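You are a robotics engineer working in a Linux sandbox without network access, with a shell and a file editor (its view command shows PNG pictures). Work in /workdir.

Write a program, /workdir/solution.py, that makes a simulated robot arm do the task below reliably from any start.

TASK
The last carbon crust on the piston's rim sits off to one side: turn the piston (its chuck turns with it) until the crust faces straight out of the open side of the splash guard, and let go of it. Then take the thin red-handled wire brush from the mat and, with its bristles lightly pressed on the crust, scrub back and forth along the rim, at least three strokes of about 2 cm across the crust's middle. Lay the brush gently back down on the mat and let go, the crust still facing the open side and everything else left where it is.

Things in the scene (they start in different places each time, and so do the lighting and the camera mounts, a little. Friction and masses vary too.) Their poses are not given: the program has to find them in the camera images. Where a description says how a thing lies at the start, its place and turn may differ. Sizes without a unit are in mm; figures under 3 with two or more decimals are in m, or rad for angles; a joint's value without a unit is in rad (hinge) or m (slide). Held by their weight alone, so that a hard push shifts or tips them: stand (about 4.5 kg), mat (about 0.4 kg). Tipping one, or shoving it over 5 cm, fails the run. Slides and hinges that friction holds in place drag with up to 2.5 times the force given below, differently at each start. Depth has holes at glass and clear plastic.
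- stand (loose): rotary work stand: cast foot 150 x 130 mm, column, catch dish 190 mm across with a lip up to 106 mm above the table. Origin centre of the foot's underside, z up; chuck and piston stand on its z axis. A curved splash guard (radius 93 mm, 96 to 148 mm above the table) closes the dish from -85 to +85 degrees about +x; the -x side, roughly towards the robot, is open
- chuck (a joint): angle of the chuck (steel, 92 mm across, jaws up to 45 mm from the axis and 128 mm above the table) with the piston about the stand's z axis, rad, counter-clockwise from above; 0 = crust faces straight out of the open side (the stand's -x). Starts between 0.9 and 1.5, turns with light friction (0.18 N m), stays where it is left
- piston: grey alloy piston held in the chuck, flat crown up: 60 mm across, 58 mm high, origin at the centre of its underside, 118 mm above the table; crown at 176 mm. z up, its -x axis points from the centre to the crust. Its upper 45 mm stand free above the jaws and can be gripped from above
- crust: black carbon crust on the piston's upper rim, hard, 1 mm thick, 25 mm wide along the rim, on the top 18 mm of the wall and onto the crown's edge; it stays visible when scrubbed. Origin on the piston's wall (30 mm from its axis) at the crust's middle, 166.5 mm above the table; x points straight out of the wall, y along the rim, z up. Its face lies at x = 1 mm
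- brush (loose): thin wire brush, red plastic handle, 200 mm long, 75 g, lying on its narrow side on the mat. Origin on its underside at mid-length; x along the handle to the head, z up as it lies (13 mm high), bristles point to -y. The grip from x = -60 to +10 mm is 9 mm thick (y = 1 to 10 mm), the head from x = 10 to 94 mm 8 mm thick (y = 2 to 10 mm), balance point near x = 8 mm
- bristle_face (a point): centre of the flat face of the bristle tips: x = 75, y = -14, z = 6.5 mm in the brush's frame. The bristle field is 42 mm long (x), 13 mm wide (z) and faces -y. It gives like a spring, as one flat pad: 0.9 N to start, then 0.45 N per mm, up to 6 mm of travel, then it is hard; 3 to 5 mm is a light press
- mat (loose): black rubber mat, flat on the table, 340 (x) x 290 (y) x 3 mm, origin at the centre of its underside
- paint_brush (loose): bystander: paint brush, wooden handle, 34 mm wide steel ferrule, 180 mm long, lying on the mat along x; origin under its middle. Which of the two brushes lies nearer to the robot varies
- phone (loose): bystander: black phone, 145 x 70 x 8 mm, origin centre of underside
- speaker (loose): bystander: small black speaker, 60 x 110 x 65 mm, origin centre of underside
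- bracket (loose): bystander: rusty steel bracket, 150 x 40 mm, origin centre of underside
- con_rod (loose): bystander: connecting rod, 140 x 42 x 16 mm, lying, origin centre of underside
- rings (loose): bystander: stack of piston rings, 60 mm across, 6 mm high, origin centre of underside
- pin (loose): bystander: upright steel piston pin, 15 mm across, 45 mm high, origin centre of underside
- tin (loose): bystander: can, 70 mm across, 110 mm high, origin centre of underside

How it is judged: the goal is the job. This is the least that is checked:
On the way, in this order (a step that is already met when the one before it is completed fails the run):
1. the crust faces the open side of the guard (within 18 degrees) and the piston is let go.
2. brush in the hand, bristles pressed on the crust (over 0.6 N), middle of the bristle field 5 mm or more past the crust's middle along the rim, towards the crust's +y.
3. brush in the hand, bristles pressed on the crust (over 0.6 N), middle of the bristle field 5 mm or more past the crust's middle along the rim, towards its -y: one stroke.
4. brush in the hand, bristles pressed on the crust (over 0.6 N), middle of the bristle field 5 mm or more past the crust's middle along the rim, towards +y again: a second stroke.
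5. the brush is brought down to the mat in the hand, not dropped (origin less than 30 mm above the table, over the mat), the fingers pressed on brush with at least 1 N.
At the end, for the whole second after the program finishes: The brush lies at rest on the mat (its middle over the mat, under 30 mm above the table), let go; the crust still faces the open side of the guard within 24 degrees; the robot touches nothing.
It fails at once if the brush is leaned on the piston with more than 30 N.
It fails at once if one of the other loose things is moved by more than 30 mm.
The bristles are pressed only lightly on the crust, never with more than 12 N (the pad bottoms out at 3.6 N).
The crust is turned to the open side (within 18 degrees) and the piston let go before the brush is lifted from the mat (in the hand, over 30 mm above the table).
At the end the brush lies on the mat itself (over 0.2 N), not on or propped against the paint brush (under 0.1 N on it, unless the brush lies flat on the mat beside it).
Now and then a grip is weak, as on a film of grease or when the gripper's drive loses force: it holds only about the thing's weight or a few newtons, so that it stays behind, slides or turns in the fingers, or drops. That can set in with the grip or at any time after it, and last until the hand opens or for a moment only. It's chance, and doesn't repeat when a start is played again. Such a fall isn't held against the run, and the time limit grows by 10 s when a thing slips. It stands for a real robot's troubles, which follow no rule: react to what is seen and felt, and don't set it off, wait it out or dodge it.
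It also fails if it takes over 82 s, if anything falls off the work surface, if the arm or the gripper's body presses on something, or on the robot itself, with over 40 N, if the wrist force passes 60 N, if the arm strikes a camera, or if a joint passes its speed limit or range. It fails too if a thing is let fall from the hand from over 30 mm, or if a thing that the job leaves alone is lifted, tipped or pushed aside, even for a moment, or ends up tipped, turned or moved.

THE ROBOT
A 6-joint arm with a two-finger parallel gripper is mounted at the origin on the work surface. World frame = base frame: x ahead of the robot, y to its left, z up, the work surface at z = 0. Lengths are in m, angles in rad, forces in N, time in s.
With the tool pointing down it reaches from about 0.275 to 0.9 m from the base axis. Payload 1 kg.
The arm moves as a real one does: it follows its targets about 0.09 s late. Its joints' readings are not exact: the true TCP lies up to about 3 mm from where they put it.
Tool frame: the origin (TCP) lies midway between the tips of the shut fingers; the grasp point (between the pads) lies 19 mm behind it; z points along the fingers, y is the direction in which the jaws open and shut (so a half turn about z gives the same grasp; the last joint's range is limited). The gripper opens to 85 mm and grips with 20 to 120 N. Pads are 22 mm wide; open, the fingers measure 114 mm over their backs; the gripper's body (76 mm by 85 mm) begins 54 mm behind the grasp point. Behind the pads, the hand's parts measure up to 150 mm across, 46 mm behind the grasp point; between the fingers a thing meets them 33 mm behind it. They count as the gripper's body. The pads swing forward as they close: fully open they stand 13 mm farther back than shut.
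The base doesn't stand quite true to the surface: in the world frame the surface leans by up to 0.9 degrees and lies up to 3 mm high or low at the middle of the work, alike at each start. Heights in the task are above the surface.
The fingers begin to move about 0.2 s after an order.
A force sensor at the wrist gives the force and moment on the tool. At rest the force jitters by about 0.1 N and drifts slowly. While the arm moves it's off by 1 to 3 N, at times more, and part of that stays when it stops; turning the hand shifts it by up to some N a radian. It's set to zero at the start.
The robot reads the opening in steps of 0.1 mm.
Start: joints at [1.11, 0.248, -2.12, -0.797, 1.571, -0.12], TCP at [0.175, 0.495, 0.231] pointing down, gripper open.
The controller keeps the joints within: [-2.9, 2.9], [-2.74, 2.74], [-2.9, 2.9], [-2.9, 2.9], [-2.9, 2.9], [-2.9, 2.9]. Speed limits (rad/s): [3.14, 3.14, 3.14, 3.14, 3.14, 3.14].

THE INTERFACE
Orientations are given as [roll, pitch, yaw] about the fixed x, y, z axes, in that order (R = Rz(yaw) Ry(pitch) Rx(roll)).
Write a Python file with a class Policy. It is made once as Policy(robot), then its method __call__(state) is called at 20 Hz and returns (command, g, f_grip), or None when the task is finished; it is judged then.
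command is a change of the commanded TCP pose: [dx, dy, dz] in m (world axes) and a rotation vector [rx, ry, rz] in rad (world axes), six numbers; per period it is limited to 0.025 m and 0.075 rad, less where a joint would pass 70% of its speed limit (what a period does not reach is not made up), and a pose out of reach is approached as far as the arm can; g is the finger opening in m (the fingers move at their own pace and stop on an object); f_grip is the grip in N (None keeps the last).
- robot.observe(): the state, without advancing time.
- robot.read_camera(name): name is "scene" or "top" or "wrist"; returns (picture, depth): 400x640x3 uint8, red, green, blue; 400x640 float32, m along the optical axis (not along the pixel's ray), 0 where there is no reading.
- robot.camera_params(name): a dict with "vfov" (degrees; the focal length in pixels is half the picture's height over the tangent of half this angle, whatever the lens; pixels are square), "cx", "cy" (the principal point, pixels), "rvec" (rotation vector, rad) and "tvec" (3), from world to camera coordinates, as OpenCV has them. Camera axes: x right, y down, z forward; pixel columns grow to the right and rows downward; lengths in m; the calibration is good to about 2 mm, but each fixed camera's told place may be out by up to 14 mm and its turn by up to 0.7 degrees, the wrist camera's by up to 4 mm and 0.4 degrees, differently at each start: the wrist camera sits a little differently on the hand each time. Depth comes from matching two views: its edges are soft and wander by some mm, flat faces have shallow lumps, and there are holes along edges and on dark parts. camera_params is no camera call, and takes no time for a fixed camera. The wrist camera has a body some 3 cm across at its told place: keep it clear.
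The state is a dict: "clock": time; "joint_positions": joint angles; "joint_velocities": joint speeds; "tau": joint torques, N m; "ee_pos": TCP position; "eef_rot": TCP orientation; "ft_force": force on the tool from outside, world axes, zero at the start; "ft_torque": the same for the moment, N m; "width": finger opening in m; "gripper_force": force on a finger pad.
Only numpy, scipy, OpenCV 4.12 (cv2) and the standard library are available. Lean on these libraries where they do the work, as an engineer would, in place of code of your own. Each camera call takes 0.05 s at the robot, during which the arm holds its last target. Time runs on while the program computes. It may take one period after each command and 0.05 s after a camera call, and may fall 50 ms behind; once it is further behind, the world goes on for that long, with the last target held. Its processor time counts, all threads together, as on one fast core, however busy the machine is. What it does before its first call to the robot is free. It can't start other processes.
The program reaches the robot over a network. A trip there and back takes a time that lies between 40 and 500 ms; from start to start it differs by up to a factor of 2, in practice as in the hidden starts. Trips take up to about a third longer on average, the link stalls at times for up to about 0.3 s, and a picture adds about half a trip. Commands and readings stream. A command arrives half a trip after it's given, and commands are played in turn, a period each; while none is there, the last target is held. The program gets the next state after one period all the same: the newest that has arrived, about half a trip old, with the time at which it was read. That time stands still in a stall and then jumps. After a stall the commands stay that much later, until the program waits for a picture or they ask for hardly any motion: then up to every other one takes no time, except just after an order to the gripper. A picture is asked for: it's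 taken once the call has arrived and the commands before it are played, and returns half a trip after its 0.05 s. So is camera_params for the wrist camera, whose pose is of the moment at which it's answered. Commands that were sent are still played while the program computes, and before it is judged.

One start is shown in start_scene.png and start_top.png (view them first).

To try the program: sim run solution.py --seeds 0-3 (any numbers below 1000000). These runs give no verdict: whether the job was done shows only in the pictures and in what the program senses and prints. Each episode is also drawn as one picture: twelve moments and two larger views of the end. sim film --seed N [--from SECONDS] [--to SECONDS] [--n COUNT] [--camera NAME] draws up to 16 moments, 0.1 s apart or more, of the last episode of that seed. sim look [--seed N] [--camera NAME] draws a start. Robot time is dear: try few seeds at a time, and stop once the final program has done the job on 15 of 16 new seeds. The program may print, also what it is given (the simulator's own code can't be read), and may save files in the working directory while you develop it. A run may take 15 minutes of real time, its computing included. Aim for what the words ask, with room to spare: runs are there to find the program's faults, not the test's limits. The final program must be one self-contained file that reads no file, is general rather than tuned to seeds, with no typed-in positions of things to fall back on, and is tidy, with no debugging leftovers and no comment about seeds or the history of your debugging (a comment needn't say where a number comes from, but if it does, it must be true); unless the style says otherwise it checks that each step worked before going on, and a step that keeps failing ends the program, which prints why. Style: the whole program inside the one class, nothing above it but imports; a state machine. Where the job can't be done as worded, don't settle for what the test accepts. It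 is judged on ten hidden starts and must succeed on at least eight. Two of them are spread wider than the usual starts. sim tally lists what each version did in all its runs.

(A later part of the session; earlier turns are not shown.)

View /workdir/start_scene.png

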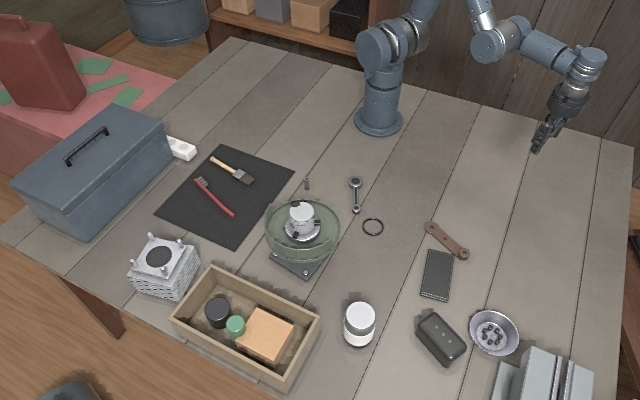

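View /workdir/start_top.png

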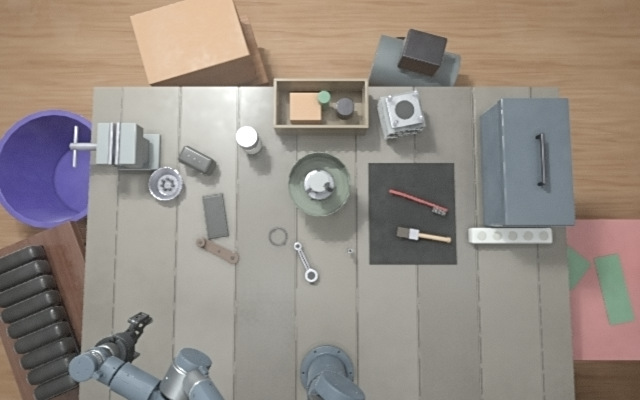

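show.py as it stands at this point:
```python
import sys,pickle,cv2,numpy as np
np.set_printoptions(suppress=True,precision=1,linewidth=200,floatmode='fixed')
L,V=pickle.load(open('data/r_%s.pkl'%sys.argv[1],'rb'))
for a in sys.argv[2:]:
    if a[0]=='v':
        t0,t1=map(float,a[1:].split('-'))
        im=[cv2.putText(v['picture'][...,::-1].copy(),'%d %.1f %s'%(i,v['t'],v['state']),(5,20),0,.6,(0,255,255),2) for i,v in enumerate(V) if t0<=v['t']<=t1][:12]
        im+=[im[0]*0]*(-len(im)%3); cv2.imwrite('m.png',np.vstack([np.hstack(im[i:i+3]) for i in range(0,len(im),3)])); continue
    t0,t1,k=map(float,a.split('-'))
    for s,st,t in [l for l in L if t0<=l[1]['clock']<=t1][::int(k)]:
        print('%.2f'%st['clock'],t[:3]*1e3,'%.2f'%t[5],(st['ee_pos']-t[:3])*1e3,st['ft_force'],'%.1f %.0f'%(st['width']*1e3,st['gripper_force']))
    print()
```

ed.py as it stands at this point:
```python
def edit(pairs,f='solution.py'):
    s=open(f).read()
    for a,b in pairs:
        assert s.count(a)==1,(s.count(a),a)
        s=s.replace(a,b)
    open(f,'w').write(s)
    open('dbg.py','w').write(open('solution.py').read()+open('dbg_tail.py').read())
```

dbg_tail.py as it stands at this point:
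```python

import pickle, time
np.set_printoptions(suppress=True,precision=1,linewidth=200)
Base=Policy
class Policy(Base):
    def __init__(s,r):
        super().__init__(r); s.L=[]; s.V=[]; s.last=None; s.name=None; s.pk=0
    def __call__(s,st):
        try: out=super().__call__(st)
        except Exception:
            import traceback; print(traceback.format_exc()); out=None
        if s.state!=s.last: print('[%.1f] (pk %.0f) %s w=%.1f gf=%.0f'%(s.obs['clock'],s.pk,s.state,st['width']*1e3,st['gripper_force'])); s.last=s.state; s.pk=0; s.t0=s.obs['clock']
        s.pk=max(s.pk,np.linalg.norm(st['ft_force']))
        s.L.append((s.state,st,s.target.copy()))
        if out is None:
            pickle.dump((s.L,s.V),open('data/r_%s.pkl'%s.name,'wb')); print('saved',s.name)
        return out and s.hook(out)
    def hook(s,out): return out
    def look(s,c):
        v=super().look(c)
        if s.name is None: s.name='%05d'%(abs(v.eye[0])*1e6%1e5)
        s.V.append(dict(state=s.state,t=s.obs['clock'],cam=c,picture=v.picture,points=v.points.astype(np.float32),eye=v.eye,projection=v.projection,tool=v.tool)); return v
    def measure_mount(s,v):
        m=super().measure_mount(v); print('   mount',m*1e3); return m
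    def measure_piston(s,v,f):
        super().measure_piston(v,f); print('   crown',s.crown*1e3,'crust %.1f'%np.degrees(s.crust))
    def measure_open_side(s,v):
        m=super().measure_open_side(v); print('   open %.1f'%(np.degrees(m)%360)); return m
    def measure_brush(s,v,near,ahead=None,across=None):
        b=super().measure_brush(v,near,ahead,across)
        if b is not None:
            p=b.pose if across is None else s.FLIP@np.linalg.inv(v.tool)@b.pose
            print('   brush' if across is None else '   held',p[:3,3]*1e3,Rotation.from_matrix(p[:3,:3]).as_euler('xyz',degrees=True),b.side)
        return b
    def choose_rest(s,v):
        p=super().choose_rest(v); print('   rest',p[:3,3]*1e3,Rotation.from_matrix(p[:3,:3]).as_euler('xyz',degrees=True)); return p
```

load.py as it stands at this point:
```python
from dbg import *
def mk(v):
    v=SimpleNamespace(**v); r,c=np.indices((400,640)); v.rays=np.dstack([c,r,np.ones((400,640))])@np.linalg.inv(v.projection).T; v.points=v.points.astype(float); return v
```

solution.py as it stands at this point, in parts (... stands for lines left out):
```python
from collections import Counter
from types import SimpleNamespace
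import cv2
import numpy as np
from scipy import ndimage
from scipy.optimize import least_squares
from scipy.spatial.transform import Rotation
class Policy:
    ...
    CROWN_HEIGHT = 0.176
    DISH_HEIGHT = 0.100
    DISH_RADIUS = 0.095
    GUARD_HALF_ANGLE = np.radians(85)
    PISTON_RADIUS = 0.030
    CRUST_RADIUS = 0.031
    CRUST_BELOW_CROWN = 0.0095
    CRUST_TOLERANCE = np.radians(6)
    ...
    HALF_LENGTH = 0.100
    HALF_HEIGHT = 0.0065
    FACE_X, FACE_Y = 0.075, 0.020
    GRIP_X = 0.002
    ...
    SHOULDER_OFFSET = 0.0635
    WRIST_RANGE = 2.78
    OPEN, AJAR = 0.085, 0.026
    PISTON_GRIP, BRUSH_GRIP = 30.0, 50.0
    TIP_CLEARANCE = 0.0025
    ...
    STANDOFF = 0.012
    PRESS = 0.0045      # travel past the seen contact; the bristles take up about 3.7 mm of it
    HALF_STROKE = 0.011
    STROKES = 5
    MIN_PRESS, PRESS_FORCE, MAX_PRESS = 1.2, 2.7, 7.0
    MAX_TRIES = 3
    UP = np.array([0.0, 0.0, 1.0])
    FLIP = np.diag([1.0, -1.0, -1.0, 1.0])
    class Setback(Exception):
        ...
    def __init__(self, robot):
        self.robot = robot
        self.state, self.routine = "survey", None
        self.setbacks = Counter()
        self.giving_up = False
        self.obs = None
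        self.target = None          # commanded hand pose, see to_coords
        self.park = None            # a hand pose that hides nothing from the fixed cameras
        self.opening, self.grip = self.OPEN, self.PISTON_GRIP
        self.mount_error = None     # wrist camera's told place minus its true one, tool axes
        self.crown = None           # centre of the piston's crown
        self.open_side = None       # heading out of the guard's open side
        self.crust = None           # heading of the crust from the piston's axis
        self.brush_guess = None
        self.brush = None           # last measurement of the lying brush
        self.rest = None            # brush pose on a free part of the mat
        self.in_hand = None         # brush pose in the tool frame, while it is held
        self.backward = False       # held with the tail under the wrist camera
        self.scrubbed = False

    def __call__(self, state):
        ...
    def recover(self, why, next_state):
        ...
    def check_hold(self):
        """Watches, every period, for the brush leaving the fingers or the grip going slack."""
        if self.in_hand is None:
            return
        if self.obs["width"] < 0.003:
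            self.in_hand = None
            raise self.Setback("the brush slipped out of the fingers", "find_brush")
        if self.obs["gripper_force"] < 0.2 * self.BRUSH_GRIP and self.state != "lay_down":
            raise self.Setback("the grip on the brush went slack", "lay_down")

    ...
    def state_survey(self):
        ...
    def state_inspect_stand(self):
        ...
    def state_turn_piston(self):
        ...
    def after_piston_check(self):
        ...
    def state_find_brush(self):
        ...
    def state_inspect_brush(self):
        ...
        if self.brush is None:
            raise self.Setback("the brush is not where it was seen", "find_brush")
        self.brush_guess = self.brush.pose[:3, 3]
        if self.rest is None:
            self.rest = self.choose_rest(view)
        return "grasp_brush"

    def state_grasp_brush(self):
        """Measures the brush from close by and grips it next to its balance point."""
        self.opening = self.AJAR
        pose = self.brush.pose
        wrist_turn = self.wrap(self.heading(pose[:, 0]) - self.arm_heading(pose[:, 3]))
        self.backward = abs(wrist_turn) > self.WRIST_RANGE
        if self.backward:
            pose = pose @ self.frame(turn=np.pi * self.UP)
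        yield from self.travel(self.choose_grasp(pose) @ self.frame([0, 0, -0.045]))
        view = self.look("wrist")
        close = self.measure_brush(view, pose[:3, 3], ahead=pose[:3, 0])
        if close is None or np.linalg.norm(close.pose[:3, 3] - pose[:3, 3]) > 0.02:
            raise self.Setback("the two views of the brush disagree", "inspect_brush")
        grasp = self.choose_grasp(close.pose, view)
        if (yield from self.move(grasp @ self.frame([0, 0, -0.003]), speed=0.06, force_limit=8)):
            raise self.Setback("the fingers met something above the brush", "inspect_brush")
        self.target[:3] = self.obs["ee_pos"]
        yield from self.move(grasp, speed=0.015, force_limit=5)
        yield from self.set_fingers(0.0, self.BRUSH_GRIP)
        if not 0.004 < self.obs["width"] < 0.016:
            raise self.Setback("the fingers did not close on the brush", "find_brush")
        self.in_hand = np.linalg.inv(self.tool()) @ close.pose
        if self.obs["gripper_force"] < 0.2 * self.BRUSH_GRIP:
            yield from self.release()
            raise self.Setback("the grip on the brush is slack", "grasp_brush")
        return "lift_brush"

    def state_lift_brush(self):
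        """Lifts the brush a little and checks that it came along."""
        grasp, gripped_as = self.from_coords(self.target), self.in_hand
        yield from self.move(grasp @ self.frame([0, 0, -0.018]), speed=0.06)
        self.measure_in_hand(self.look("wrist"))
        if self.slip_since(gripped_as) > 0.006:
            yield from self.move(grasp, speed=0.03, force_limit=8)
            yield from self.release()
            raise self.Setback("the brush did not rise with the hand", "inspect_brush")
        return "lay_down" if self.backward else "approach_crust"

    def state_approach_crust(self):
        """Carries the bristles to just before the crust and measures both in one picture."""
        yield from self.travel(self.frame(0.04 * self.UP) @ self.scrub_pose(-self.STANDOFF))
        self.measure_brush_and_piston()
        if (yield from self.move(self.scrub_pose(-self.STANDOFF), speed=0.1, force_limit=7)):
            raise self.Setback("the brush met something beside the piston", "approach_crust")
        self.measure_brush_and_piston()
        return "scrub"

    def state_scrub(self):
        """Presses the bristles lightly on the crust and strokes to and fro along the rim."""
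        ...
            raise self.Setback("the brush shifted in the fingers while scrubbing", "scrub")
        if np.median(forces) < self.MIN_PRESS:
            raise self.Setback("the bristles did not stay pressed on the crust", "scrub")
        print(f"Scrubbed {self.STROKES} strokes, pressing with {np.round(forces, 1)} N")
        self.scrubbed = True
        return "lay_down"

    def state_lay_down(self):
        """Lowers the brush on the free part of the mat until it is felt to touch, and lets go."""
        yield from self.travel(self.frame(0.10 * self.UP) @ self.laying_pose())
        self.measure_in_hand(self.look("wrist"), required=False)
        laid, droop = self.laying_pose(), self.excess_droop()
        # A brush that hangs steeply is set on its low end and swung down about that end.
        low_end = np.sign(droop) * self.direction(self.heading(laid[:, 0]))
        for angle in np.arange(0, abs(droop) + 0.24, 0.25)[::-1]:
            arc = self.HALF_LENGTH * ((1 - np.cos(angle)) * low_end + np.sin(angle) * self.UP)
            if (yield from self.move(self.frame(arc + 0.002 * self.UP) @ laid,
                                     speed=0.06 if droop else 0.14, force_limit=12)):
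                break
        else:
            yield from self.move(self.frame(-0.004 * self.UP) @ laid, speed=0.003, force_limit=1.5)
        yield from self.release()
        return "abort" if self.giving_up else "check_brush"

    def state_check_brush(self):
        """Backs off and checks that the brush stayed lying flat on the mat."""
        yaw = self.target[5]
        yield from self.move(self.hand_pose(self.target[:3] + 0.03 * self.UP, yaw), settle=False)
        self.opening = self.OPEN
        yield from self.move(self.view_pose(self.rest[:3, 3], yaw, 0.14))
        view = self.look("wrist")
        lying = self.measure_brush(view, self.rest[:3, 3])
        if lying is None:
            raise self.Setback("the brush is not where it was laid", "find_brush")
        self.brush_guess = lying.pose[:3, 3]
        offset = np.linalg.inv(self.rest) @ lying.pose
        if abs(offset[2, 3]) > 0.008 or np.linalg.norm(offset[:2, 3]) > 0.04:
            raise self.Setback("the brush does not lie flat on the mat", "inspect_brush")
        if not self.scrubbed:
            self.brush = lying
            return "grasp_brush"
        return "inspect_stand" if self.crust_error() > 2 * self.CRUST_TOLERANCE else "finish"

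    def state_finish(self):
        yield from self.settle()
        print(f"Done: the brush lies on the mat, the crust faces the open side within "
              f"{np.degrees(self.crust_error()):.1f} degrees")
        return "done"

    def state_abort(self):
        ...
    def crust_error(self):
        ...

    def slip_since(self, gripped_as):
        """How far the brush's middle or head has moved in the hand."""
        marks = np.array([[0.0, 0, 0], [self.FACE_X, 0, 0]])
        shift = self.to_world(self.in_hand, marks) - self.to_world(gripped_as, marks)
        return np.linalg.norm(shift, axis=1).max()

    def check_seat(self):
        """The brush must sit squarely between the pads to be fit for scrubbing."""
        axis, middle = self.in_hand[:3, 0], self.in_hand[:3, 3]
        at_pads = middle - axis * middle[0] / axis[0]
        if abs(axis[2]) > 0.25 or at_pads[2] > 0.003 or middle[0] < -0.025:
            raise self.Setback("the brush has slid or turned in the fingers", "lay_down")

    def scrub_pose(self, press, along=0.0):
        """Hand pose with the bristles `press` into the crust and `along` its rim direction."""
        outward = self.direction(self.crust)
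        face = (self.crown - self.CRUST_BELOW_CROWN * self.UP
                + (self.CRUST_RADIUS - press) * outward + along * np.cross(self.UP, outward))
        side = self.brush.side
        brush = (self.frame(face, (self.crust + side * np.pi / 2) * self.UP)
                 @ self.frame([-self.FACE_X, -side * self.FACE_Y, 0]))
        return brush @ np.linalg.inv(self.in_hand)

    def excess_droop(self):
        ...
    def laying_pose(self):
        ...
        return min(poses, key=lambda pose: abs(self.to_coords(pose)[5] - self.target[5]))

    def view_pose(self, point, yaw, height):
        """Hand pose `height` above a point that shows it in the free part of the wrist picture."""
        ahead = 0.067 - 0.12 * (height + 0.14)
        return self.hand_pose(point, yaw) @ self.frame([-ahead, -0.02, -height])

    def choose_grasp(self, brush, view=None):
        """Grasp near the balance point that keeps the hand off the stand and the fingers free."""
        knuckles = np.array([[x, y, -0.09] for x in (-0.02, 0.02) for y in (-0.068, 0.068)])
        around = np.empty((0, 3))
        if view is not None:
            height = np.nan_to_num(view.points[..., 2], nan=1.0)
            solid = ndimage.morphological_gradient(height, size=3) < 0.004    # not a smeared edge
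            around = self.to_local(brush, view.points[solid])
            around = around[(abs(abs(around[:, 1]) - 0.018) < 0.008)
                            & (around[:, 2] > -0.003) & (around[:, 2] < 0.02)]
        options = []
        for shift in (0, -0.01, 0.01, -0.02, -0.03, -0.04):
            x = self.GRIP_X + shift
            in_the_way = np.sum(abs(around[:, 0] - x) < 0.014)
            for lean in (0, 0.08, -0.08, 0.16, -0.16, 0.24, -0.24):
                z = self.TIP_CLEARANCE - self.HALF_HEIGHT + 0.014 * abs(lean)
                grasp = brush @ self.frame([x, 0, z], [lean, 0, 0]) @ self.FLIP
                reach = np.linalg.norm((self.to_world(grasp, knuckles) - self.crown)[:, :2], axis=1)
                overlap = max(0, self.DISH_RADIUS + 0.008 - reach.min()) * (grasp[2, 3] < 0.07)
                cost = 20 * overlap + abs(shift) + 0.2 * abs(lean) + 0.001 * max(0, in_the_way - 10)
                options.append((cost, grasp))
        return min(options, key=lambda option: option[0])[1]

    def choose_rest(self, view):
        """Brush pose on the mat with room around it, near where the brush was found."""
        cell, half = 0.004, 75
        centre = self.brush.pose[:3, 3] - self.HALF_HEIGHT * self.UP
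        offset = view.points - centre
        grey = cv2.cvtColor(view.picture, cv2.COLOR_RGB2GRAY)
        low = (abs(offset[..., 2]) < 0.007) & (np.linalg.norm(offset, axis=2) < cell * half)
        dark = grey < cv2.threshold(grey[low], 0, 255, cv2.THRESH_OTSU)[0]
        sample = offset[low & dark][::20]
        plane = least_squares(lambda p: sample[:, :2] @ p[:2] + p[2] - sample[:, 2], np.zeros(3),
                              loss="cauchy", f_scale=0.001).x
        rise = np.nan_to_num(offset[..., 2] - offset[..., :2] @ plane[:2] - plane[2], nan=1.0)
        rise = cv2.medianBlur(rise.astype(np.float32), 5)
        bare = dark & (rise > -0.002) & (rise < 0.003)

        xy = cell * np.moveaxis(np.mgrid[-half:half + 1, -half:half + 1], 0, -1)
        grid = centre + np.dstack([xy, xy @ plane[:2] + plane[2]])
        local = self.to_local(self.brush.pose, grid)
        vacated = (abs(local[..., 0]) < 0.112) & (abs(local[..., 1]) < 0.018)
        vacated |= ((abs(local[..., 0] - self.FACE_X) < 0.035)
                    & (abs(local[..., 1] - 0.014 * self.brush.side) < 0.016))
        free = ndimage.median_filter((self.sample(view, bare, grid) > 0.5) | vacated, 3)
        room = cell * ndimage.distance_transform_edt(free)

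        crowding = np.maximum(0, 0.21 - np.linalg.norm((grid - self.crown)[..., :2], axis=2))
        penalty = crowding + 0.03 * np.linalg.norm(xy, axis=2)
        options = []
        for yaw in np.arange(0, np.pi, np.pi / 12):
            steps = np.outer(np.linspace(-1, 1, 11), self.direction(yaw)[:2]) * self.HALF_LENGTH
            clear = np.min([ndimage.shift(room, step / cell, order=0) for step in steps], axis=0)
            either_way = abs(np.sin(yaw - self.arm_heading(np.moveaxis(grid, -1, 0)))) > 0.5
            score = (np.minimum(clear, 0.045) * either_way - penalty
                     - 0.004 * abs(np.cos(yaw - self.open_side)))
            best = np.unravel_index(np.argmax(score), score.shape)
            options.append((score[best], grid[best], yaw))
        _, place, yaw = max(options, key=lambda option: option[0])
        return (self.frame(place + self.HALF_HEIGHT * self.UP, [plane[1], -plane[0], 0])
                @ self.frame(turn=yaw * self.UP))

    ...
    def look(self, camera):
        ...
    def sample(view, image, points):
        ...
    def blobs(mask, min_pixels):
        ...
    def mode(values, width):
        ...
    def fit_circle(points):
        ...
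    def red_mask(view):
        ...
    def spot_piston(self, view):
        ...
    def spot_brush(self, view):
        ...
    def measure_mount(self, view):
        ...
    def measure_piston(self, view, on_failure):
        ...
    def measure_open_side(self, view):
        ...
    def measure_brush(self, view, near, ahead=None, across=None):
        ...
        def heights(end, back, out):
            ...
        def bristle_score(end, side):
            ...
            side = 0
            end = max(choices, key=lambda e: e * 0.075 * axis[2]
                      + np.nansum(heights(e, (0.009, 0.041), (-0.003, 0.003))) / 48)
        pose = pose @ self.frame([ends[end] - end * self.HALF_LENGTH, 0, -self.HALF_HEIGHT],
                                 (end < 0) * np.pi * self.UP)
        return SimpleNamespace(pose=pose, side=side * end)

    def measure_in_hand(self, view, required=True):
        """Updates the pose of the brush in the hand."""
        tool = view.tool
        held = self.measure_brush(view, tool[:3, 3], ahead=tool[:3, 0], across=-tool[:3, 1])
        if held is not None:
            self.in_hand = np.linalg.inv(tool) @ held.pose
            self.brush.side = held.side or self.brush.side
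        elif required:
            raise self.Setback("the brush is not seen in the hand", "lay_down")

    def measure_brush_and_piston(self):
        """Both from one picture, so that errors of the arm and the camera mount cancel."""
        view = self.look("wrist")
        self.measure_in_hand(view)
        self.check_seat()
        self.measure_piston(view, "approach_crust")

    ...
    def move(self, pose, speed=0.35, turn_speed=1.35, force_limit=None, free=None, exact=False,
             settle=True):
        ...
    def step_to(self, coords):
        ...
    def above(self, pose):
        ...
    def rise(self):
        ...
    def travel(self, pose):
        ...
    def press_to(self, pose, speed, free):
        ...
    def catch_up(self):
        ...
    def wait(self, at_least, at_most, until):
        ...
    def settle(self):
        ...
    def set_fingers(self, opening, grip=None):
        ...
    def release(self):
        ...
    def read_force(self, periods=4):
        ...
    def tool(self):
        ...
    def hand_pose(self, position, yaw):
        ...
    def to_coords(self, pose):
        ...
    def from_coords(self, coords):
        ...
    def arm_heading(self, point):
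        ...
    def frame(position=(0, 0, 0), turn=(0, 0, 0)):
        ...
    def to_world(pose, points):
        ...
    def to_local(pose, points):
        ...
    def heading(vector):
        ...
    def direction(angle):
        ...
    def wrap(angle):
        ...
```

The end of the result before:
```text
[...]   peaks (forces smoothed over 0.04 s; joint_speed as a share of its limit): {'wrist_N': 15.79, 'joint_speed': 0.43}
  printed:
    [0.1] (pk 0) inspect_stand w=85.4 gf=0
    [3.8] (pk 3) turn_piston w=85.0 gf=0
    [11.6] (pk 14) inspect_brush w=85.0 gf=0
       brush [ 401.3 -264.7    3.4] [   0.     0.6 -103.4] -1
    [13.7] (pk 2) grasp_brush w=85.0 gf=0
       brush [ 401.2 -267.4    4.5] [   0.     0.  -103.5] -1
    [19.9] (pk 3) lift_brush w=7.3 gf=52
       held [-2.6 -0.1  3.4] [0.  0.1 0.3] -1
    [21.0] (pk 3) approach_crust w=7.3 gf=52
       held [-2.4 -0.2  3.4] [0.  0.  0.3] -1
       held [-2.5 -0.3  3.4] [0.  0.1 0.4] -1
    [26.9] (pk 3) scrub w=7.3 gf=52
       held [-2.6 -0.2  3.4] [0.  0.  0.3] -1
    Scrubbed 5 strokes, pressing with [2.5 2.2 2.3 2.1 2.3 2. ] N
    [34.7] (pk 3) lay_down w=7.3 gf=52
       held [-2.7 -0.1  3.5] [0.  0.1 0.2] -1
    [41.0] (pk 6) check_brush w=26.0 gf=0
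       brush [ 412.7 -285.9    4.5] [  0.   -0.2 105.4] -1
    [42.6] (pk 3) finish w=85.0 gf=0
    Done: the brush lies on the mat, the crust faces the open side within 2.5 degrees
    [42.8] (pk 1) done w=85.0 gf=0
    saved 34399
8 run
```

```bash
cd /workdir; python3 show.py 59472 16.7-18.8-2 | cut -c1-6,55-; cat > fault_tail.py <<'E'

Dbg=Policy
class Policy(Dbg):
    n=0
    def hook(s,out):
        if s.n==0 and s.state==FS and s.obs['clock']-s.t0>FT: s.n=1; print('   DROP',s.obs['ee_pos']*1e3)
        if 0<s.n<7: s.n+=1; return out[0],0.016,out[2]
        return out
E
cat > fr.sh <<'E'
(cat solution.py dbg_tail.py fault_tail.py; echo "FS,FT='$1',$2") > fault.py; sim run fault.py --seeds $3 | grep -vE '^\s+(mount|open)'
E
sh fr.sh scrub 3.5 100; sh fr.sh approach_crust 1.2 101
```

```text
16.70  0.3 -0.1] 26.0 0
16.80 .1  0.1 -0.1] 20.1 0
16.90 .1  0.0 -0.2] 7.3 53
17.00 2 0.1 0.5] 7.3 53
17.10 2 0.0 0.5] 7.3 53
17.20 3 0.1 0.7] 7.3 53
17.30 [ 0.8  0.0 -0.3] 7.3 53
17.40 [ 0.2  0.6 -1.5] 7.3 53
17.50 .1  0.2 -1.1] 7.3 53
17.68 .4  0.1 -0.1] 7.3 53
17.78 .2  0.5 -1.4] 8.1 28
18.17 .2 -0.1 -0.5] 8.2 24
18.27 [ 0.2  0.1 -0.9] 8.2 24
18.37 [-0.1  0.0 -1.4] 8.2 24
18.47 [ 1.1 -0.6 -2.0] 8.2 24
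18.57 [ 0.9 -0.8 -2.0] 8.2 24
18.67 [0.0 0.3 0.5] 8.2 24
18.77 [-0.3  0.2 -0.3] 8.2 24

seed 100: stopped at 57.87 s: the program stopped with an error, or used up its computing time (57.87 s, 0.66 s of it while the program computed)
  peaks (forces smoothed over 0.04 s; joint_speed as a share of its limit): {'wrist_N': 12.5, 'joint_speed': 0.45}
  printed:
    Traceback (most recent call last):
      File "/workdir/fault.py", line 812, in __call__
        pickle.dump((s.L,s.V),open('data/r_%s.pkl'%s.name,'wb')); print('saved',s.name)
        ~~~~~~~~~~~^^^^^^^^^^^^^^^^^^^^^^^^^^^^^^^^^^^^^^^^^^^^^
    OSError: [Errno 27] File too large
    [0.1] (pk 0) inspect_stand w=85.4 gf=0
       crown [563.1 169.8 176. ] crust 245.5
    [2.9] (pk 3) turn_piston w=85.0 gf=0
       crown [564.  170.3 176.2] crust 163.5
    [10.3] (pk 23) inspect_brush w=85.0 gf=0
       brush [ 471.8 -274.5    3.9] [  0.    0.2 111.5] -1
       rest [ 475.8 -282.5    4.4] [-0.4 -0.1 75. ]
    [12.6] (pk 4) grasp_brush w=85.0 gf=0
       brush [ 471.9 -272.     4.3] [  0.  -0. 111.] -1
    [18.6] (pk 2) lift_brush w=7.4 gf=53
       held [-2.6 -0.1  4.4] [-0.   0.2 -0. ] -1
    [19.6] (pk 2) approach_crust w=7.4 gf=53
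       held [-2.7 -0.4  4.4] [0.  0.1 0. ] -1
       crown [562.3 171.9 175.9] crust 165.0
       held [-2.6 -0.3  4.4] [-0.   0.1 -0.1] -1
       crown [561.9 171.6 175.9] crust 165.0
    [23.8] (pk 3) scrub w=7.4 gf=53
       DROP [500.9 124.4 162.2]
    27.7 s, scrub: the grip on the brush went slack
    [27.7] (pk 3) lay_down w=14.4 gf=0
    28.0 s, lay_down: the brush slipped out of the fingers
    [28.0] (pk 3) find_brush w=1.5 gf=0
    [29.3] (pk 3) inspect_brush w=26.0 gf=0
       brush [528.6  99.6 110.4] [  0.    4.1 108.4] 1
    [30.7] (pk 2) grasp_brush w=85.0 gf=0
       brush [528.  101.6 109.9] [ -0.    4.1 108.8] 1
    [35.0] (pk 3) lift_brush w=7.4 gf=52
       held [-1.5 -0.7  4. ] [-0.   0.1 -0.2] 1
    [35.9] (pk 2) approach_crust w=7.4 gf=52
       held [-1.9 -1.1  4. ] [0.  0.1 0.2] 1
       crown [562.4 172.2 176.2] crust 164.0
       held [-1.4 -1.1  3.9] [0.  0.  0.2] 1
       crown [562.  172.6 176.4] crust 165.0
    [41.4] (pk 4) scrub w=7.4 gf=52
       held [-1.6 -1.1  4. ] [0.  0.1 0.3] 1
       crown [562.1 172.9 176.5] crust 165.0
    Scrubbed 5 strokes, pressing with [2.1 2.3 2.1 2.2 2.  2.4] N
    [49.0] (pk 5) lay_down w=7.4 gf=52
       held [-1.7 -1.1  4. ] [0.  0.1 0.2] 1
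    [56.1] (pk 11) check_brush w=26.0 gf=0
       brush [ 477.2 -283.7    5. ] [   0.     0.1 -105.8] 1
    [57.6] (pk 4) finish w=85.0 gf=0
    Done: the brush lies on the mat, the crust faces the open side within 3.0 degrees
    [57.8] (pk 2) done w=85.0 gf=0
seed 100 drawn, picture: /workdir/pics/film_19_100.png
1 run
seed 101: ran (49.33 s, 0.71 s of it while the program computed)
  peaks (forces smoothed over 0.04 s; joint_speed as a share of its limit): {'wrist_N': 34.5, 'joint_speed': 0.57}
  printed:
    [0.1] (pk 0) inspect_stand w=85.4 gf=0
       crown [591.   23.9 175.7] crust 244.5
    [3.2] (pk 3) turn_piston w=85.0 gf=0
       crown [592.2  23.6 175.9] crust 186.0
    [10.6] (pk 16) inspect_brush w=85.0 gf=0
       brush [ 580.5 -206.1    6.9] [-0.  -0.5 -5.3] -1
       rest [ 592.5 -286.1    7. ] [-0.2  0.3 90. ]
    [12.3] (pk 3) grasp_brush w=85.0 gf=0
       brush [ 580.4 -203.9    6.6] [ 0.  -0.3 -5.9] -1
    [16.9] (pk 4) lift_brush w=7.3 gf=53
       held [-1.9 -0.3  4.1] [0.  0.  0.5] -1
    [17.8] (pk 2) approach_crust w=7.3 gf=52
       DROP [ 578.7 -201.5  201.6]
    19.4 s, approach_crust: the grip on the brush went slack
    [19.4] (pk 4) lay_down w=10.9 gf=0
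    19.8 s, lay_down: the brush slipped out of the fingers
    [19.8] (pk 1) find_brush w=0.2 gf=0
    [21.0] (pk 2) inspect_brush w=26.0 gf=0
       brush [ 695.9 -158.8   12.8] [  0.   -4.  136.1] 0
    [22.3] (pk 3) grasp_brush w=85.0 gf=0
       brush [ 694.2 -157.6   12.1] [  0.   -3.8 135.7] 0
    [27.8] (pk 3) lift_brush w=11.3 gf=53
       held [-1.6 -0.4  4.1] [0.  0.1 0.2] 0
    [28.7] (pk 3) approach_crust w=11.3 gf=53
       held [-1.2 -0.6  4. ] [-0.  -3.6  0. ] 0
       crown [590.6  24.7 175.4] crust 198.5
    36.3 s, approach_crust: the brush met something beside the piston
       held [-1.3 -0.7  3.9] [-0.  -3.6  0.1] 0
       crown [595.9  27.8 175.7] crust 194.5
    38.6 s, approach_crust: the brush met something beside the piston
       held [-1.2 -0.7  4. ] [-0.  -3.6  0.1] 0
       crown [602.9  28.8 175.4] crust 191.5
    40.9 s, approach_crust: the brush met something beside the piston
    Giving up after 3 tries: the brush met something beside the piston
    [40.9] (pk 48) lay_down w=11.3 gf=53
       held [-1.1 -0.6  4.1] [-0.  -3.5  0.1] 0
    [46.4] (pk 6) abort w=26.0 gf=0
    [48.0] (pk 3) done w=26.0 gf=0
    saved 41844
seed 101 drawn, picture: /workdir/pics/film_20_101.png
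1 run
```

```bash
cd /workdir; sed -i 's/points=v.points.astype(np.float32)/depth=((v.points-v.eye)@v.projection[2]).astype(np.float32)/' dbg_tail.py; sed -i 's/v.points=v.points.astype(float)/v.points=v.eye+v.rays*v.depth[...,None]/' load.py; cat > e3.py <<'E'
from ed import edit
s=open('solution.py').read()
def between(a,b): i=s.index(a); return s[i:s.index(b,i)]
edit([
(between('    def state_grasp_brush','    def state_approach_crust'),'''    def state_grasp_brush(self):
        """Measures the brush from close by and grips it next to its balance point.

        Where the hand cannot take it head forward, it takes it backward, to lay it out anew.
        """
        self.opening = self.AJAR
        ways = [self.brush.pose @ self.frame(turn=turn * self.UP) for turn in (0, np.pi)]
        plans = [self.choose_grasp(way) for way in ways]
        self.backward = bool(plans[1].cost + 0.06 < plans[0].cost)
        pose, plan = ways[self.backward], plans[self.backward]
        if plan.overlap > 0.008:
            raise self.Setback("the stand bars the hand's way to the brush", "inspect_brush")
        yield from self.travel(plan.pose @ self.frame([0, 0, -0.045]))
        view = self.look("wrist")
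        close = self.measure_brush(view, pose[:3, 3], ahead=pose[:3, 0])
        if close is None or np.linalg.norm(close.pose[:3, 3] - pose[:3, 3]) > 0.03:
            raise self.Setback("the two views of the brush disagree", "inspect_brush")
        grasp = self.choose_grasp(close.pose, view).pose
        if (yield from self.move(grasp @ self.frame([0, 0, -0.003]), speed=0.06, force_limit=8)):
            raise self.Setback("the fingers met something above the brush", "inspect_brush")
        self.target[:3] = self.obs["ee_pos"]
        yield from self.move(grasp, speed=0.015, force_limit=5)
        yield from self.set_fingers(0.0, self.BRUSH_GRIP)
        if not 0.004 < self.obs["width"] < 0.016:
            raise self.Setback("the fingers did not close on the brush", "find_brush")
        if not self.grip_is_firm():
            yield from self.release()
            raise self.Setback("the grip on the brush is weak", "grasp_brush")
        self.in_hand = np.linalg.inv(self.tool()) @ close.pose
        return "lift_brush"

    def state_lift_brush(self):
        """Lifts the brush a little and checks that it came along, firmly held."""
        grasp, gripped_as = self.from_coords(self.target), self.in_hand
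        yield from self.move(grasp @ self.frame([0, 0, -0.018]), speed=0.06)
        self.measure_in_hand(self.look("wrist"))
        sunk = self.in_hand[2, 3] - gripped_as[2, 3]
        if sunk > 0.004 or not self.grip_is_firm():
            yield from self.move(grasp @ self.frame([0, 0, -0.001]), speed=0.03, force_limit=6)
            yield from self.release()
            raise self.Setback("the brush is not held firmly", "grasp_brush")
        return "approach_crust" if self.well_seated() and not self.scrubbed else "lay_down"

'''),
('''        if self.obs["gripper_force"] < 0.2 * self.BRUSH_GRIP and self.state != "lay_down":
''','''        slack = self.obs["gripper_force"] < 0.2 * self.BRUSH_GRIP
        if slack and self.state in ("approach_crust", "scrub"):
'''),
(between('    def state_lay_down','    def state_check_brush'),'''    def state_lay_down(self):
        """Lowers the brush on the free part of the mat until it is felt to touch, and lets go."""
        yield from self.travel(self.frame(0.11 * self.UP) @ self.laying_pose())
        seen = self.measure_in_hand(self.look("wrist"))
        laid, droop = self.laying_pose(), self.excess_droop()
        crosswise = self.obs["width"] > 0.0102      # then the bristles may point down
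        gap, creep = (0.016, 0.008) if crosswise else (0.002, 0.003)
        # A brush that hangs steeply is set on its low end and swung down about that end.
        low_end = np.sign(droop) * self.direction(self.heading(laid[:, 0]))
        for angle in np.arange(0, abs(droop) + 0.24, 0.25)[::-1]:
            arc = self.HALF_LENGTH * ((1 - np.cos(angle)) * low_end + np.sin(angle) * self.UP)
            if (yield from self.move(self.frame(arc + gap * self.UP) @ laid,
                                     speed=0.14 if seen and not droop else 0.05, force_limit=12)):
                break
        else:
            yield from self.move(self.frame(-0.004 * self.UP) @ laid, speed=creep, force_limit=1.5)
        yield from self.release()
        return "abort" if self.giving_up else "check_brush"

'''),
('''            self.brush = lying
            return "grasp_brush"
''','''            self.brush = lying
            return "grasp_brush" if lying.side else "tip_brush"
'''),
("abs(offset[2, 3]) > 0.008","abs(offset[2, 3]) > (0.005 if lying.side else 0.012)"),
('''    def state_finish''','''    def state_tip_brush(self):
        """Pushes a brush that a fall has left on its back or its bristles over on its side."""
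        self.tippings += 1
        if self.tippings > self.MAX_TRIES:
            print("Giving up: the brush does not tip over on its side")
            return "abort"
        self.opening = 0.0
        head = self.to_world(self.brush.pose, np.array([self.FACE_X, 0, 0]))
        head[2] = self.rest[2, 3] + self.HALF_HEIGHT + 0.005
        yaw = self.heading(self.brush.pose[:, 0])
        over = self.hand_pose(head, yaw + np.pi * (np.cos(yaw - self.target[5]) < 0))
        yield from self.move(over @ self.frame([0, -0.025, -0.025]), settle=False)
        yield from self.move(over @ self.frame([0, -0.025, 0]), speed=0.1)
        yield from self.move(over @ self.frame([0, 0.010, 0]), speed=0.05, force_limit=10)
        return "check_brush"

    def state_finish'''),
('''        self.scrubbed = False
''','''        self.side = 0               # of the held brush
        self.tippings = 0
        self.scrubbed = False
'''),
(between('    def check_seat','    def scrub_pose'),'''    def grip_is_firm(self):
        return self.obs["gripper_force"] > 0.7 * self.BRUSH_GRIP

    def well_seated(self):
        """Whether the brush sits squarely between the pads, bristles in view, fit for scrubbing."""
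        tips = self.to_local(self.in_hand, np.zeros(3))
        return (self.side != 0 and not self.backward and abs(self.in_hand[2, 0]) < 0.25
                and abs(tips[0]) < 0.022 and tips[2] < 0.002)

'''),
('''        side = self.brush.side
        brush = (self.frame(face, (self.crust + side * np.pi / 2) * self.UP)
                 @ self.frame([-self.FACE_X, -side * self.FACE_Y, 0]))''','''        brush = (self.frame(face, (self.crust + self.side * np.pi / 2) * self.UP)
                 @ self.frame([-self.FACE_X, -self.side * self.FACE_Y, 0]))'''),
(between('    def choose_grasp','    def choose_rest'),'''    def stand_overlap(self, grasp):
        """How deep the hand, coming down to a grasp, cuts into an 8 mm margin around the stand."""
        outline = [[sx * x, sy * y, z] for sx in (-1, 1) for sy in (-1, 1) for x, y, z in
                   ((0.011, 0.015, -0.01), (0.013, 0.03, -0.04), (0.02, 0.068, -0.09))]
        camera = [[x, y, -0.14] for x in (0.05, 0.085) for y in (0.005, 0.04)]
        points = self.to_world(grasp, np.array(outline + camera)) - self.crown
        radius = np.linalg.norm(points[:, :2], axis=1)
        if grasp[2, 3] < self.DISH_HEIGHT - 0.03:
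            gaps = radius - self.DISH_RADIUS
        else:
            by_guard = (points[:, 2] < -0.025) & (points @ self.direction(self.open_side) < 0)
            gaps = np.r_[radius[points[:, 2] < 0] - self.PISTON_RADIUS,
                         abs(radius[by_guard] - self.DISH_RADIUS) - 0.008]
        return np.max(0.008 - gaps, initial=0)

    def choose_grasp(self, brush, view=None):
        """Grasp near the balance point that keeps the hand off the stand and the fingers free."""
        around = np.empty((0, 3))
        if view is not None:
            height = np.nan_to_num(view.points[..., 2], nan=1.0)
            solid = ndimage.morphological_gradient(height, size=3) < 0.004    # not a smeared edge
            around = self.to_local(brush, view.points[solid])
            around = around[(abs(abs(around[:, 1]) - 0.018) < 0.008)
                            & (around[:, 2] > -0.003) & (around[:, 2] < 0.02)]
        wrist_turn = abs(self.wrap(self.heading(brush[:, 0]) - self.arm_heading(brush[:, 3])))
        plans = []
        for shift in (0, -0.008, 0.008, -0.017, 0.017, 0.03):
            x = self.GRIP_X + shift
            in_the_way = np.sum(abs(around[:, 0] - x) < 0.014)
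            for lean in (0, 0.08, -0.08, 0.16, -0.16, 0.24, -0.24):
                z = self.TIP_CLEARANCE - self.HALF_HEIGHT + 0.014 * abs(lean)
                pose = brush @ self.frame([x, 0, z], [lean, 0, 0]) @ self.FLIP
                overlap = self.stand_overlap(pose)
                cost = (20 * overlap + abs(shift) + 0.2 * abs(lean)
                        + 0.001 * np.clip(in_the_way - 10, 0, 100)
                        + 10 * (wrist_turn > self.WRIST_RANGE))
                plans.append(SimpleNamespace(pose=pose, cost=cost, overlap=overlap))
        return min(plans, key=lambda plan: plan.cost)

'''),
(between('    def measure_in_hand','    def measure_brush_and'),'''    def measure_in_hand(self, view):
        """Updates the pose of the brush in the hand. Returns whether the brush was seen."""
        tool = view.tool
        held = self.measure_brush(view, tool[:3, 3], ahead=tool[:3, 0], across=-tool[:3, 1])
        if held is None:
            self.side = 0
            return False
        self.in_hand, self.side = np.linalg.inv(tool) @ held.pose, held.side
        if np.linalg.norm(self.to_local(self.in_hand, np.array([0, 0, -0.015]))[1:]) > 0.027:
            self.in_hand = None
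            raise self.Setback("the brush slipped out of the fingers", "find_brush")
        return True

'''),
('''        self.check_seat()
''','''        if not self.well_seated():
            raise self.Setback("the brush has slid or turned in the fingers", "lay_down")
'''),
])
E
python3 e3.py; sh fr.sh approach_crust 1.2 101-102 | grep -v crown; sh fr.sh lay_down 1.5 103 | grep -v crown
```

```text
seed 101: ran (54.87 s, 0.49 s of it while the program computed)
  peaks (forces smoothed over 0.04 s; joint_speed as a share of its limit): {'wrist_N': 13.88, 'joint_speed': 0.49}
  printed:
    [0.1] (pk 0) inspect_stand w=85.4 gf=0
    [3.2] (pk 3) turn_piston w=85.0 gf=0
    [10.6] (pk 16) inspect_brush w=85.0 gf=0
       brush [ 580.5 -206.1    6.9] [-0.  -0.5 -5.3] -1
       rest [ 592.5 -286.1    7. ] [-0.2  0.3 90. ]
    [12.3] (pk 3) grasp_brush w=85.0 gf=0
       brush [ 580.4 -203.9    6.6] [ 0.  -0.3 -5.9] -1
    [16.9] (pk 3) lift_brush w=7.3 gf=53
       held [-1.7 -0.2  4.1] [-0.  -0.   0.4] -1
    [17.8] (pk 2) approach_crust w=7.3 gf=52
       DROP [ 579.2 -202.9  201.1]
    19.3 s, approach_crust: the grip on the brush went slack
    [19.3] (pk 4) lay_down w=9.8 gf=0
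    19.7 s, lay_down: the brush slipped out of the fingers
    [19.7] (pk 2) find_brush w=0.2 gf=0
    [21.0] (pk 2) inspect_brush w=26.0 gf=0
       brush [ 540.1 -141.3    2.5] [   0.    -2.3 -166.6] 0
    [22.3] (pk 2) grasp_brush w=85.0 gf=0
       brush [ 542.6 -139.9    2.4] [   0.    -2.3 -166.8] 0
    [29.3] (pk 13) lift_brush w=11.2 gf=55
       held [-10.9  -0.5  -0.3] [-0.  -0.8  0.9] 0
    [30.3] (pk 11) lay_down w=11.2 gf=51
       held [-10.9  -0.8  -0.4] [-0.  -0.9  1.1] 0
    [38.6] (pk 4) check_brush w=26.0 gf=0
       brush [ 593.2 -287.2    2.8] [ -0.   -1.1 -89.8] 0
    [40.1] (pk 5) tip_brush w=85.0 gf=0
    [42.8] (pk 4) check_brush w=0.0 gf=0
       brush [ 593.4 -286.6    2.7] [ -0.   -1.3 -89.7] 0
    [44.3] (pk 5) tip_brush w=85.0 gf=0
    [47.0] (pk 4) check_brush w=0.0 gf=0
       brush [ 593.2 -286.8    2.6] [  0.   -1.2 -89.6] 0
    [48.4] (pk 5) tip_brush w=85.0 gf=0
    [51.0] (pk 5) check_brush w=0.0 gf=0
       brush [ 593.3 -286.8    2.8] [ -0.   -1.1 -89.5] 0
    Giving up: the brush does not tip over on its side
    [52.5] (pk 5) abort w=85.0 gf=0
    [53.5] (pk 3) done w=85.0 gf=0
    saved 41844
seed 102: ran (48.98 s, 0.53 s of it while the program computed)
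  peaks (forces smoothed over 0.04 s; joint_speed as a share of its limit): {'wrist_N': 13.95, 'joint_speed': 0.56}
  printed:
    [0.1] (pk 0) inspect_stand w=85.4 gf=0
    [3.0] (pk 3) turn_piston w=85.0 gf=0
    [10.1] (pk 14) inspect_brush w=85.0 gf=0
       brush [ 472.  -375.7    5.1] [ 0.  -0.5  4.8] -1
       rest [ 456.  -291.7    5.4] [-0.4 -0.1 75. ]
    [12.5] (pk 3) grasp_brush w=85.0 gf=0
       brush [ 472.6 -372.7    4.5] [ 0.  -0.5  4.4] -1
    [17.1] (pk 3) lift_brush w=7.3 gf=53
       held [-1.9 -0.2  3.9] [0.  0.1 0.3] -1
    [18.0] (pk 2) approach_crust w=7.3 gf=53
       DROP [ 471.9 -357.3  201.1]
    19.6 s, approach_crust: the grip on the brush went slack
    [19.6] (pk 3) lay_down w=9.7 gf=0
    19.9 s, lay_down: the brush slipped out of the fingers
    [19.9] (pk 7) find_brush w=0.4 gf=0
    [21.3] (pk 2) inspect_brush w=26.0 gf=0
       brush [ 379.1 -106.7    4.5] [ 0.   1.  60.8] -1
    [22.9] (pk 3) grasp_brush w=85.0 gf=0
       brush [ 380.  -105.6    4.6] [ 0.   0.8 60.4] -1
    [27.5] (pk 3) lift_brush w=7.3 gf=52
       held [-1.4 -0.2  3.3] [0.  0.2 0.2] -1
    [28.4] (pk 2) approach_crust w=7.3 gf=52
       held [-1.4 -0.3  3.3] [0.  0.1 0.3] -1
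       held [-1.5 -0.3  3.3] [0.  0.2 0.3] -1
    [32.0] (pk 3) scrub w=7.3 gf=52
       held [-1.7 -0.2  3.2] [0.  0.1 0.3] -1
    Scrubbed 5 strokes, pressing with [2.2 2.  2.6 2.3 2.3 1.9] N
    [39.5] (pk 3) lay_down w=7.3 gf=52
       held [-1.6 -0.4  3.3] [0.  0.1 0.2] -1
    [45.9] (pk 6) check_brush w=26.0 gf=0
       brush [ 456.4 -292.2    5.3] [ 0.  -0.2 75.3] -1
    [47.4] (pk 3) finish w=85.0 gf=0
    Done: the brush lies on the mat, the crust faces the open side within 3.5 degrees
    [47.6] (pk 0) done w=85.0 gf=0
    saved 59472
seed 101 drawn, picture: /workdir/pics/film_22_101.png
seed 102 drawn, picture: /workdir/pics/film_22_102.png
2 run
seed 103: ran (58.55 s, 0.49 s of it while the program computed)
  peaks (forces smoothed over 0.04 s; joint_speed as a share of its limit): {'wrist_N': 14.23, 'joint_speed': 0.45}
  printed:
    [0.1] (pk 0) inspect_stand w=85.4 gf=0
    [3.3] (pk 3) turn_piston w=85.0 gf=0
    [11.6] (pk 13) inspect_brush w=85.0 gf=0
       brush [ 499.7 -286.3    5. ] [  0.   -0.  -74.9] -1
       rest [ 499.7 -286.3    5.4] [ -0.3  -0.  105. ]
    [14.0] (pk 3) grasp_brush w=85.0 gf=0
       brush [ 500.6 -284.8    5.3] [ -0.    0.1 -75.2] -1
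    [20.1] (pk 2) lift_brush w=7.4 gf=52
       held [-1.5  0.   4.3] [-0.   0.1 -0.2] -1
    [21.1] (pk 3) approach_crust w=7.4 gf=52
       held [-1.3 -0.2  4.4] [0.  0.  0.1] -1
       held [-1.3 -0.2  4.4] [0.  0.1 0.1] -1
    [26.9] (pk 4) scrub w=7.4 gf=52
       held [-1.5 -0.3  4.4] [0.  0.1 0.2] -1
    Scrubbed 5 strokes, pressing with [2.7 2.1 2.4 2.4 2.4 2.3] N
    [35.1] (pk 3) lay_down w=7.4 gf=52
       DROP [ 525.5 -198.8  201.4]
    37.3 s, lay_down: the brush slipped out of the fingers
    [37.3] (pk 4) find_brush w=2.6 gf=0
    [39.2] (pk 4) inspect_brush w=26.0 gf=0
       brush [ 314.1 -354.4    1.9] [  0.    1.4 132.5] 1
    [41.2] (pk 3) grasp_brush w=85.0 gf=0
       brush [ 314.1 -351.8    1.3] [ -0.   -1.1 -48.4] 0
    [47.4] (pk 6) lift_brush w=7.3 gf=53
       held [-1.1  1.2  4. ] [ 0.  -0.2 -2.5] 0
    [48.4] (pk 2) lay_down w=7.3 gf=52
       held [-1.2  1.2  4. ] [ 0.  -0.2 -2.5] 0
    [55.3] (pk 6) check_brush w=26.0 gf=0
       brush [ 498.9 -289.1    6.1] [  0.    0.1 106.9] 1
    [56.9] (pk 5) finish w=85.0 gf=0
    Done: the brush lies on the mat, the crust faces the open side within 2.5 degrees
    [57.1] (pk 1) done w=85.0 gf=0
    saved 31879
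seed 103 drawn, picture: /workdir/pics/film_23_103.png
1 run
```

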